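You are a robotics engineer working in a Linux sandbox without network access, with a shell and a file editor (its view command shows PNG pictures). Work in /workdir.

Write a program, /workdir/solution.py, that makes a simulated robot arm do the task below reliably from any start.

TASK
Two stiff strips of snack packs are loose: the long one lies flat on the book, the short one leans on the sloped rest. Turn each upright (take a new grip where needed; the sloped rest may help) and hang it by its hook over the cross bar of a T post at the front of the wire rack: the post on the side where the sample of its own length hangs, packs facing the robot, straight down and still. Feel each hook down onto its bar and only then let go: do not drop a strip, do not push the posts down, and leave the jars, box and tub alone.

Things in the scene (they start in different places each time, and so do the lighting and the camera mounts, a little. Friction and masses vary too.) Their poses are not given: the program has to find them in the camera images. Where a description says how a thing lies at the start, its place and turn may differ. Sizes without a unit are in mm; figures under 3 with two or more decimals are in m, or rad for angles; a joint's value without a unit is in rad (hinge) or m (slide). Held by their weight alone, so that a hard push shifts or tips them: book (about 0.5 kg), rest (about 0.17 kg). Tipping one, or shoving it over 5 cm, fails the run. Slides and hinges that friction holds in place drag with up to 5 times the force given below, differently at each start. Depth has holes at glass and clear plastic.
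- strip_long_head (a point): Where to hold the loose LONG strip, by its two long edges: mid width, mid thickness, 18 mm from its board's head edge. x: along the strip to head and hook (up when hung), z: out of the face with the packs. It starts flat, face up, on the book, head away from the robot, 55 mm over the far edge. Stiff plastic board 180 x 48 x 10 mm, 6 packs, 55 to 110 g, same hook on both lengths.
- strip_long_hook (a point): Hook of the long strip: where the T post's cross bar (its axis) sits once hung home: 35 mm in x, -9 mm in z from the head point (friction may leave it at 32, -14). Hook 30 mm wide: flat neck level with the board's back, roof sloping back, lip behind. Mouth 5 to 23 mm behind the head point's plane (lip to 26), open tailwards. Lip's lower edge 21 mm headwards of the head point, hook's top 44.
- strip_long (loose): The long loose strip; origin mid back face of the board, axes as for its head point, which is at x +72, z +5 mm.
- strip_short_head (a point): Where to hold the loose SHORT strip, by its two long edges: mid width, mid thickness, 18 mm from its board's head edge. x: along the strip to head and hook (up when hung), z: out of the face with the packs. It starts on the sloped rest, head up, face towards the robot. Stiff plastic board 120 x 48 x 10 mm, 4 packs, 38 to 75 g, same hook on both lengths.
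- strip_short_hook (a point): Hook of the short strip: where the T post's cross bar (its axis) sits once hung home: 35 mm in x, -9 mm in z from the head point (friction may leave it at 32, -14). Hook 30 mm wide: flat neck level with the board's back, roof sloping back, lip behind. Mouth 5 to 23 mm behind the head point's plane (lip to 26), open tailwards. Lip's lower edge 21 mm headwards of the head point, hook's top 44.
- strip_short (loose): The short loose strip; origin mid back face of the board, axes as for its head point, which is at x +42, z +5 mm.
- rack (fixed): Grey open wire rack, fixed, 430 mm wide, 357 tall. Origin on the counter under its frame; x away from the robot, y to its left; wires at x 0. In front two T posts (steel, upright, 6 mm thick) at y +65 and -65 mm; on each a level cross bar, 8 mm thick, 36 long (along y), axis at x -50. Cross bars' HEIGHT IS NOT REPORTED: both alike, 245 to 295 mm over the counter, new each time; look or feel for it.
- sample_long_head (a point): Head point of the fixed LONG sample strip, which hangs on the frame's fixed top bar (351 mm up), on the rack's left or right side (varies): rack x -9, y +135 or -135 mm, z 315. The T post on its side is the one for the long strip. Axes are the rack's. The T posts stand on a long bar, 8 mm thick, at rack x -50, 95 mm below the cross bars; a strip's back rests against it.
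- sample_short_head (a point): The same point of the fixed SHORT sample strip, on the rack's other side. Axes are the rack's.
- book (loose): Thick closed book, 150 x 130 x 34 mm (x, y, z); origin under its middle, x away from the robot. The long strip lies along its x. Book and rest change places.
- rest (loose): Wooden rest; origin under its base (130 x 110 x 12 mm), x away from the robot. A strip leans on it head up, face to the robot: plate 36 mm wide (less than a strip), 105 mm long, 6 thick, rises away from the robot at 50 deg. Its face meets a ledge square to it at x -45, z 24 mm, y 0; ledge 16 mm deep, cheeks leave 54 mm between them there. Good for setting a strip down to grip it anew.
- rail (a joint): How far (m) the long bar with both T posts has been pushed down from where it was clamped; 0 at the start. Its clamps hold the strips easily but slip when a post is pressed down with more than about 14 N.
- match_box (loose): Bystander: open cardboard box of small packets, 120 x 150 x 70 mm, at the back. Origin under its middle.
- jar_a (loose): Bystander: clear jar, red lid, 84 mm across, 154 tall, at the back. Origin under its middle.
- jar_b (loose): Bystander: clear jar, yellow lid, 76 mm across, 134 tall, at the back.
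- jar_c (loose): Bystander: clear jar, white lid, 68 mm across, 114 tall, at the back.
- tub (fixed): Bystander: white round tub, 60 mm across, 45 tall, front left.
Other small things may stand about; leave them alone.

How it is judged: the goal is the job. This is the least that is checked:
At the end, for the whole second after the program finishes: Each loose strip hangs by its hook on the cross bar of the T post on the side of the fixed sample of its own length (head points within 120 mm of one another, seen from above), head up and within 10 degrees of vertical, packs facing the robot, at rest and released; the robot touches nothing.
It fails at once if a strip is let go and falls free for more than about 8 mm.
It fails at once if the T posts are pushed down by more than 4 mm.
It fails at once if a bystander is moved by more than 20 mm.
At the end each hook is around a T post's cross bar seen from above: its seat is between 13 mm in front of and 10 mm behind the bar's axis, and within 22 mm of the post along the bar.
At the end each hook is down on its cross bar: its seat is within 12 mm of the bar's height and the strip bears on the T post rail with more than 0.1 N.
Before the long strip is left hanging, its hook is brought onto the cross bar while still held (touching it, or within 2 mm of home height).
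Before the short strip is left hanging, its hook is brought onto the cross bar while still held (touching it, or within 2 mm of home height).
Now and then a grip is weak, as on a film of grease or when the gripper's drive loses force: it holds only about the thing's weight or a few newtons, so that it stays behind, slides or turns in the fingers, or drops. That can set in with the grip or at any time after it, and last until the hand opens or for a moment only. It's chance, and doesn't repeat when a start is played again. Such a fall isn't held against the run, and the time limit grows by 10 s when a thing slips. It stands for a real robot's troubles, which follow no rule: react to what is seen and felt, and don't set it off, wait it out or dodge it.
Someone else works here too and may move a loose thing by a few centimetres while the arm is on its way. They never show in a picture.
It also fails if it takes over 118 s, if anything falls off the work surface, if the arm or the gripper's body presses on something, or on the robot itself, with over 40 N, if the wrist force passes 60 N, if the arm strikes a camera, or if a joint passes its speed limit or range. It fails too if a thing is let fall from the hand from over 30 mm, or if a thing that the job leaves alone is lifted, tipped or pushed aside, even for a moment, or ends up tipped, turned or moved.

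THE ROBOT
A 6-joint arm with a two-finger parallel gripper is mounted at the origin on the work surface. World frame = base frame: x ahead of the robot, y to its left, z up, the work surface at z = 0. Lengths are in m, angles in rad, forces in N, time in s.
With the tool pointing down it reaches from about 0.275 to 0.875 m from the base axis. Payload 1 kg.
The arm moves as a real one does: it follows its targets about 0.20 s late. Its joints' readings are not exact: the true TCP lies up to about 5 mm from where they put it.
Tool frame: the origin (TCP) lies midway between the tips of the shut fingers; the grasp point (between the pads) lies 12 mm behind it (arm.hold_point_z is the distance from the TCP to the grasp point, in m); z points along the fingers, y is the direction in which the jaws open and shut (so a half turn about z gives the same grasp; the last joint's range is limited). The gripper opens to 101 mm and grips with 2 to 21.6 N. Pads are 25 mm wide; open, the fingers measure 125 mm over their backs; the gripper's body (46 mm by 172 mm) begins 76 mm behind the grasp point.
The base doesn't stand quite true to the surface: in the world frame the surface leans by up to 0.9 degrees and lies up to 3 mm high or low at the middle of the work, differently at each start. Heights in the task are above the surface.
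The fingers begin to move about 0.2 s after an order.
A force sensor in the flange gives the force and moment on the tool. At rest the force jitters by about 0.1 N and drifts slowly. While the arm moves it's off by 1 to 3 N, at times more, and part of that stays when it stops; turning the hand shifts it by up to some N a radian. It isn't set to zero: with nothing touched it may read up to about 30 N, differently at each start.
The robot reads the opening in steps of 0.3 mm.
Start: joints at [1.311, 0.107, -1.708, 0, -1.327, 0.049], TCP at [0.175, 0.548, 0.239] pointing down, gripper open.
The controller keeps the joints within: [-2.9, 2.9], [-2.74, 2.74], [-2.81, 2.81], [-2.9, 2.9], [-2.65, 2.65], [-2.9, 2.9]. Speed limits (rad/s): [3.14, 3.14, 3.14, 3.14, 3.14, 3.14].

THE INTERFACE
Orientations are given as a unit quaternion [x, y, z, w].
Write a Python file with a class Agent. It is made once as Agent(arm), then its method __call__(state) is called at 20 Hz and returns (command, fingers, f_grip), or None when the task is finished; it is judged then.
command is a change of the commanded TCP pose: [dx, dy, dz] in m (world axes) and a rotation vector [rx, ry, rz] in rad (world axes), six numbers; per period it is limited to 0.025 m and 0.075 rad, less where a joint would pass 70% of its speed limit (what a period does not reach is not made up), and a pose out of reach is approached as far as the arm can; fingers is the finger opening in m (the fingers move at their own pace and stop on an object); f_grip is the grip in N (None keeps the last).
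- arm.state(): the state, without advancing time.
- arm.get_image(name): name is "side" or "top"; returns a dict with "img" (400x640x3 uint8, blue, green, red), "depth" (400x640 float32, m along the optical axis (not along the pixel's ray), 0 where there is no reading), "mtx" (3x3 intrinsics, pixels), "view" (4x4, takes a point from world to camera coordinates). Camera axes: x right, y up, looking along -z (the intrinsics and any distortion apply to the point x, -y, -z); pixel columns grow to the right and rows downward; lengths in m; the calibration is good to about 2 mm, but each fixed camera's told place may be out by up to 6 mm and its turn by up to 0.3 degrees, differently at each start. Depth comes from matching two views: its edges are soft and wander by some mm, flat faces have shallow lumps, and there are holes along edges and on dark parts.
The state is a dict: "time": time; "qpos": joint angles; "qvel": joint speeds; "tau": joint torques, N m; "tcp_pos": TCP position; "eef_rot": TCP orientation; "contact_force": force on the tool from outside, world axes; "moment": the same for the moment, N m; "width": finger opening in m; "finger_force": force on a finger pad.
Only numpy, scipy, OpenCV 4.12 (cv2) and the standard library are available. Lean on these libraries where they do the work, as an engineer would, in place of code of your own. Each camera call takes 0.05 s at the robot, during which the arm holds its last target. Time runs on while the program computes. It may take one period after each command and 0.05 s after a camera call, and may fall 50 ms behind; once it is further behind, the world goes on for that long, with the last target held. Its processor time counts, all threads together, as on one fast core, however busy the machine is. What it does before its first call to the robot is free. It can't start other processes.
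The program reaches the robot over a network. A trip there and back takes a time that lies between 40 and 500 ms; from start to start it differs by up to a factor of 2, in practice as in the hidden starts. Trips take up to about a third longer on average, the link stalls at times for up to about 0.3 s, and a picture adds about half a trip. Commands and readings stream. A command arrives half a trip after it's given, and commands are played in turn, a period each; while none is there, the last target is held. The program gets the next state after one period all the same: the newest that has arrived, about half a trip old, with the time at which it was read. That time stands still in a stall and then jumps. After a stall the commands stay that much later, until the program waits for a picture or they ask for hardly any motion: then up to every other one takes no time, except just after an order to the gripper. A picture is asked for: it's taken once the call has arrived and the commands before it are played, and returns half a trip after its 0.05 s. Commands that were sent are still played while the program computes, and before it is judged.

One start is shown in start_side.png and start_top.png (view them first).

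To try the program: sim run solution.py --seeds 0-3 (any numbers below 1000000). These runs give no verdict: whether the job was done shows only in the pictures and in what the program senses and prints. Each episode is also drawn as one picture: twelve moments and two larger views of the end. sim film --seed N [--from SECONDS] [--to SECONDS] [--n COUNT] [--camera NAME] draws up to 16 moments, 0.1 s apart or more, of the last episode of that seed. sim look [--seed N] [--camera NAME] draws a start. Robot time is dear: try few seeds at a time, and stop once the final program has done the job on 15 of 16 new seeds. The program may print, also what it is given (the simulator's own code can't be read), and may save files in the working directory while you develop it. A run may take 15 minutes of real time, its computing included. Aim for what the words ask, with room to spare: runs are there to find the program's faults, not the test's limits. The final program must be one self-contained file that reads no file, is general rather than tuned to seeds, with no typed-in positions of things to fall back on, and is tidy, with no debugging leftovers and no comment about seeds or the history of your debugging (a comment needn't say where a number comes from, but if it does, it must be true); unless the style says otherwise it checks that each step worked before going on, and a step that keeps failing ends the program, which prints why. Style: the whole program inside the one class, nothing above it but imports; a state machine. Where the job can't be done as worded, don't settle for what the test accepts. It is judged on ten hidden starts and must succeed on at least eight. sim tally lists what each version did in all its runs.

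View /workdir/start_side.png

View /workdir/start_top.png

```bash
cd /workdir; ls -la; sim --help; sim run --help; sim film --help; sim look --help; nproc; python3 -c "import matplotlib; print(matplotlib.__version__)"
```

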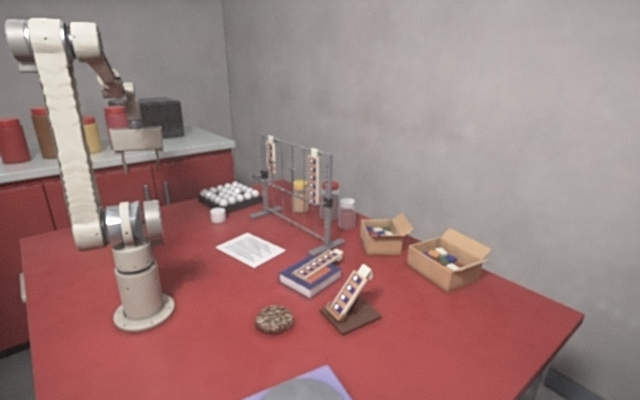

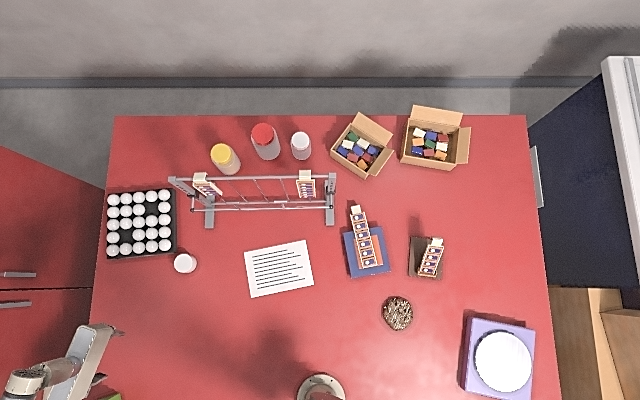

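```text
total 712
drwxr-xr-x  3 agent agent   4096 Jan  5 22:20 .
drwxr-xr-x 23 root  root    4096 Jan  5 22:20 ..
drwxr-xr-x  2 agent agent   4096 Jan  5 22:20 pics
-rw-r--r--  1 agent agent 328985 Jan  1  1970 start_side.png
-rw-r--r--  1 agent agent 381691 Jan  1  1970 start_top.png
usage: sim [-h] {run,look,film,tally} ...

positional arguments:
  {run,look,film,tally}

options:
  -h, --help            show this help message and exit
usage: sim run [-h] [--seeds SEEDS] [--film] program

positional arguments:
  program

options:
  -h, --help     show this help message and exit
  --seeds SEEDS
  --film
usage: sim film [-h] [--seed SEED] [--from START] [--to STOP] [--n N]
                [--camera CAMERA]

options:
  -h, --help       show this help message and exit
  --seed SEED
  --from START
  --to STOP
  --n N
  --camera CAMERA
usage: sim look [-h] [--seed SEED] [--camera CAMERA]

options:
  -h, --help       show this help message and exit
  --seed SEED
  --camera CAMERA
4
Traceback (most recent call last):
  File "<string>", line 1, in <module>
    import matplotlib; print(matplotlib.__version__)
    ^^^^^^^^^^^^^^^^^
ModuleNotFoundError: No module named 'matplotlib'
```

```bash
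cd /workdir; mkdir -p data; cat > probe.py <<'E'
import numpy as np, pickle, time, os
class Agent:
    def __init__(s, arm):
        s.arm=arm
        print([a for a in dir(arm) if not a.startswith('_')], arm.hold_point_z)
    def __call__(s, st):
        print(st)
        d={'st':st}
        for n in ('top','side'):
            d[n]=[s.arm.get_image(n) for i in range(4)]
            print(s.arm.state()['time'])
        fn='data/p_%d.pkl'%(time.time()*1000)
        print(fn)
        pickle.dump(d,open(fn,'wb'))
        return None
E
time sim run probe.py --seeds 0-7; ls data pics
```

```text
seed 0: ran (4.75 s)
  peaks (forces smoothed over 0.04 s; joint_speed as a share of its limit): {'wrist_N': 0.55, 'joint_speed': 0.01}
  printed:
    ['Unreachable', 'get_image', 'hold_point_z', 'state'] 0.0115
    {'time': 0.0, 'qpos': array([ 1.31094394,  0.1164177 , -1.72189796,  0.00260864, -1.32674399,
            0.04899883]), 'qvel': array([ 0.00022656,  0.01351099, -0.01892806,  0.0034289 , -0.00407009,
            0.00033065]), 'tau': array([ -0.04036808, -16.48108855,  13.60413921,  -0.65260996,
            -0.09101221,   0.02030621]), 'tcp_pos': array([0.17237766, 0.54170876, 0.22539341]), 'eef_rot': array([ 0.80759256,  0.58962276, -0.00991708,  0.00639627]), 'contact_force': array([  7.39613852,  14.25683846, -23.88284841]), 'moment': array([ 0.36696425, -0.45111492, -0.15430027]), 'finger_force': 0.0, 'width': 0.100729}
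    1.5917
    3.3333
    data/p_1799187697152.pkl
seed 1: ran (4.28 s)
  peaks (forces smoothed over 0.04 s; joint_speed as a share of its limit): {'wrist_N': 0.37, 'joint_speed': 0.0}
  printed:
    ['Unreachable', 'get_image', 'hold_point_z', 'state'] 0.0115
    {'time': 0.0, 'qpos': array([ 1.31105228,  0.11619511, -1.70748584,  0.00265083, -1.32779626,
            0.04900747]), 'qvel': array([-0.0005238 ,  0.001117  , -0.00379919,  0.00046721, -0.00583319,
            0.00120622]), 'tau': array([ -0.28292344, -16.33174971,  14.40436353,  -0.6585275 ,
             0.0318511 ,   0.04729427]), 'tcp_pos': array([0.17386642, 0.54759942, 0.23306662]), 'eef_rot': array([ 0.80760607,  0.58970023, -0.00465082,  0.00210871]), 'contact_force': array([  2.13453374, -13.56189956,  -6.15771787]), 'moment': array([-0.14149315,  0.05555186, -0.15225022]), 'finger_force': 0.0, 'width': 0.100729}
    1.3583
    2.875
    data/p_1799187695567.pkl
seed 2: ran (4.64 s)
  peaks (forces smoothed over 0.04 s; joint_speed as a share of its limit): {'wrist_N': 0.38, 'joint_speed': 0.0}
  printed:
    ['Unreachable', 'get_image', 'hold_point_z', 'state'] 0.0115
    {'time': 0.0, 'qpos': array([ 1.31090529,  0.11634974, -1.70748098,  0.00251503, -1.32711368,
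            0.04900897]), 'qvel': array([ 0.00025962,  0.00029859, -0.00331788,  0.00186348, -0.00604804,
           -0.00026106]), 'tau': array([  0.01740019, -16.64618946,  14.29672469,  -0.63417627,
            -0.04381791,  -0.03692547]), 'tcp_pos': array([0.17403814, 0.54776142, 0.23298372]), 'eef_rot': array([ 0.80764143,  0.58965412, -0.00440236,  0.00199215]), 'contact_force': array([ -0.55261949,  -5.19223187, -20.48774813]), 'moment': array([ 0.16716927,  0.28581678, -0.07507889]), 'finger_force': 0.0, 'width': 0.100729}
    1.55
    3.2167
    data/p_1799187697871.pkl
seed 3: ran (3.56 s)
  peaks (forces smoothed over 0.04 s; joint_speed as a share of its limit): {'wrist_N': 0.34, 'joint_speed': 0.0}
  printed:
    ['Unreachable', 'get_image', 'hold_point_z', 'state'] 0.0115
    {'time': 0.0, 'qpos': array([ 1.31078722,  0.10648207, -1.72189904,  0.0024319 , -1.32679123,
            0.04900348]), 'qvel': array([ 0.00113665,  0.0036174 , -0.00430773,  0.00332547,  0.00225794,
           -0.00061154]), 'tau': array([ 2.32686459e-01, -1.72359211e+01,  1.36079720e+01, -5.48029732e-01,
           -4.43615365e-02, -7.30302971e-03]), 'tcp_pos': array([0.17260429, 0.54201295, 0.23104335]), 'eef_rot': array([ 0.80766054,  0.58960747, -0.00602057,  0.00335283]), 'contact_force': array([ 6.72031965, -0.03323641,  0.61545432]), 'moment': array([-0.00608961, -0.08700984, -0.04046305]), 'finger_force': 0.0, 'width': 0.100729}
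    1.05
    2.1833
    data/p_1799187696231.pkl
seed 4: ran (3.58 s)
  peaks (forces smoothed over 0.04 s; joint_speed as a share of its limit): {'wrist_N': 0.56, 'joint_speed': 0.01}
  printed:
    ['Unreachable', 'get_image', 'hold_point_z', 'state'] 0.0115
    {'time': 0.0, 'qpos': array([ 1.31102394,  0.11628187, -1.72197542,  0.00266026, -1.32689684,
            0.04900465]), 'qvel': array([-0.00069667,  0.01384272, -0.01837631,  0.00310842, -0.00459927,
            0.00068942]), 'tau': array([ -0.11438492, -16.3967758 ,  13.66179211,  -0.64900305,
            -0.10815687,  -0.02774726]), 'tcp_pos': array([0.17230017, 0.54165311, 0.22542932]), 'eef_rot': array([ 0.80757399,  0.5896472 , -0.00996926,  0.00640696]), 'contact_force': array([-16.71831407,  -1.3926326 ,  -5.06028868]), 'moment': array([ 0.01680446,  0.52060692, -0.17819915]), 'finger_force': 0.0, 'width': 0.100729}
    1.0583
    2.2
    data/p_1799187704938.pkl
seed 5: ran (4.18 s)
  peaks (forces smoothed over 0.04 s; joint_speed as a share of its limit): {'wrist_N': 0.36, 'joint_speed': 0.0}
  printed:
    ['Unreachable', 'get_image', 'hold_point_z', 'state'] 0.0115
    {'time': 0.0, 'qpos': array([ 1.31095058,  0.10648007, -1.72187285,  0.00260961, -1.32728433,
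            0.04900094]), 'qvel': array([ 0.00138752,  0.00401304, -0.00433438,  0.0008688 ,  0.00023564,
            0.0002527 ]), 'tau': array([ -0.05232117, -17.37487706,  13.53554492,  -0.60981425,
            -0.13693146,   0.0232439 ]), 'tcp_pos': array([0.17242953, 0.54192008, 0.23105339]), 'eef_rot': array([ 0.80762305,  0.58965591, -0.00625522,  0.00343248]), 'contact_force': array([  3.27967675, -16.77516765,  -3.27382281]), 'moment': array([-1.00182053, -0.33414118,  0.69522491]), 'finger_force': 0.0, 'width': 0.100729}
    1.2917
    2.775
    data/p_1799187706143.pkl
seed 6: ran (4.13 s)
  peaks (forces smoothed over 0.04 s; joint_speed as a share of its limit): {'wrist_N': 0.54, 'joint_speed': 0.01}
  printed:
    ['Unreachable', 'get_image', 'hold_point_z', 'state'] 0.0115
    {'time': 0.0, 'qpos': array([ 1.31104547,  0.11632867, -1.72194797,  0.00267674, -1.32684464,
            0.0490078 ]), 'qvel': array([-1.15856264e-03,  1.43861177e-02, -1.72962354e-02,  4.02507138e-03,
           -4.46840014e-03,  7.41614381e-06]), 'tau': array([ -0.28438739, -16.48568482,  13.6443832 ,  -0.6065197 ,
            -0.02278298,   0.02272738]), 'tcp_pos': array([0.17229052, 0.54168317, 0.22541602]), 'eef_rot': array([ 0.80756997,  0.58965301, -0.00996141,  0.00639057]), 'contact_force': array([-7.45916811, 18.95913199,  2.11392367]), 'moment': array([0.49442203, 0.16689666, 0.15792913]), 'finger_force': 0.0, 'width': 0.100729}
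    1.4167
    2.725
    data/p_1799187706749.pkl
seed 7: ran (5.1 s)
  peaks (forces smoothed over 0.04 s; joint_speed as a share of its limit): {'wrist_N': 0.13, 'joint_speed': 0.0}
  printed:
    ['Unreachable', 'get_image', 'hold_point_z', 'state'] 0.0115
    {'time': 0.0, 'qpos': array([ 1.31083936,  0.10683518, -1.70778327,  0.00253958, -1.32706912,
            0.04900359]), 'qvel': array([ 0.00074433, -0.00092258,  0.00242905,  0.00080841, -0.00097629,
           -0.00065329]), 'tau': array([  0.1243102 , -17.58280901,  14.56576422,  -0.50026334,
            -0.08809147,  -0.07092522]), 'tcp_pos': array([0.17410956, 0.54791069, 0.23828595]), 'eef_rot': array([ 0.80766654,  0.58963822, -0.00081166, -0.00092838]), 'contact_force': array([  3.98194241, -13.31774548,   1.47962433]), 'moment': array([-0.27332054, -0.08726185,  0.00827641]), 'finger_force': 0.0, 'width': 0.100729}
    1.7583
    3.625
    data/p_1799187707946.pkl
8 run
data:
p_1799187695567.pkl
p_1799187696231.pkl
p_1799187697152.pkl
p_1799187697871.pkl
p_1799187704938.pkl
p_1799187706143.pkl
p_1799187706749.pkl
p_1799187707946.pkl

pics:

real	0m21.456s
user	0m0.035s
sys	0m0.012s
```

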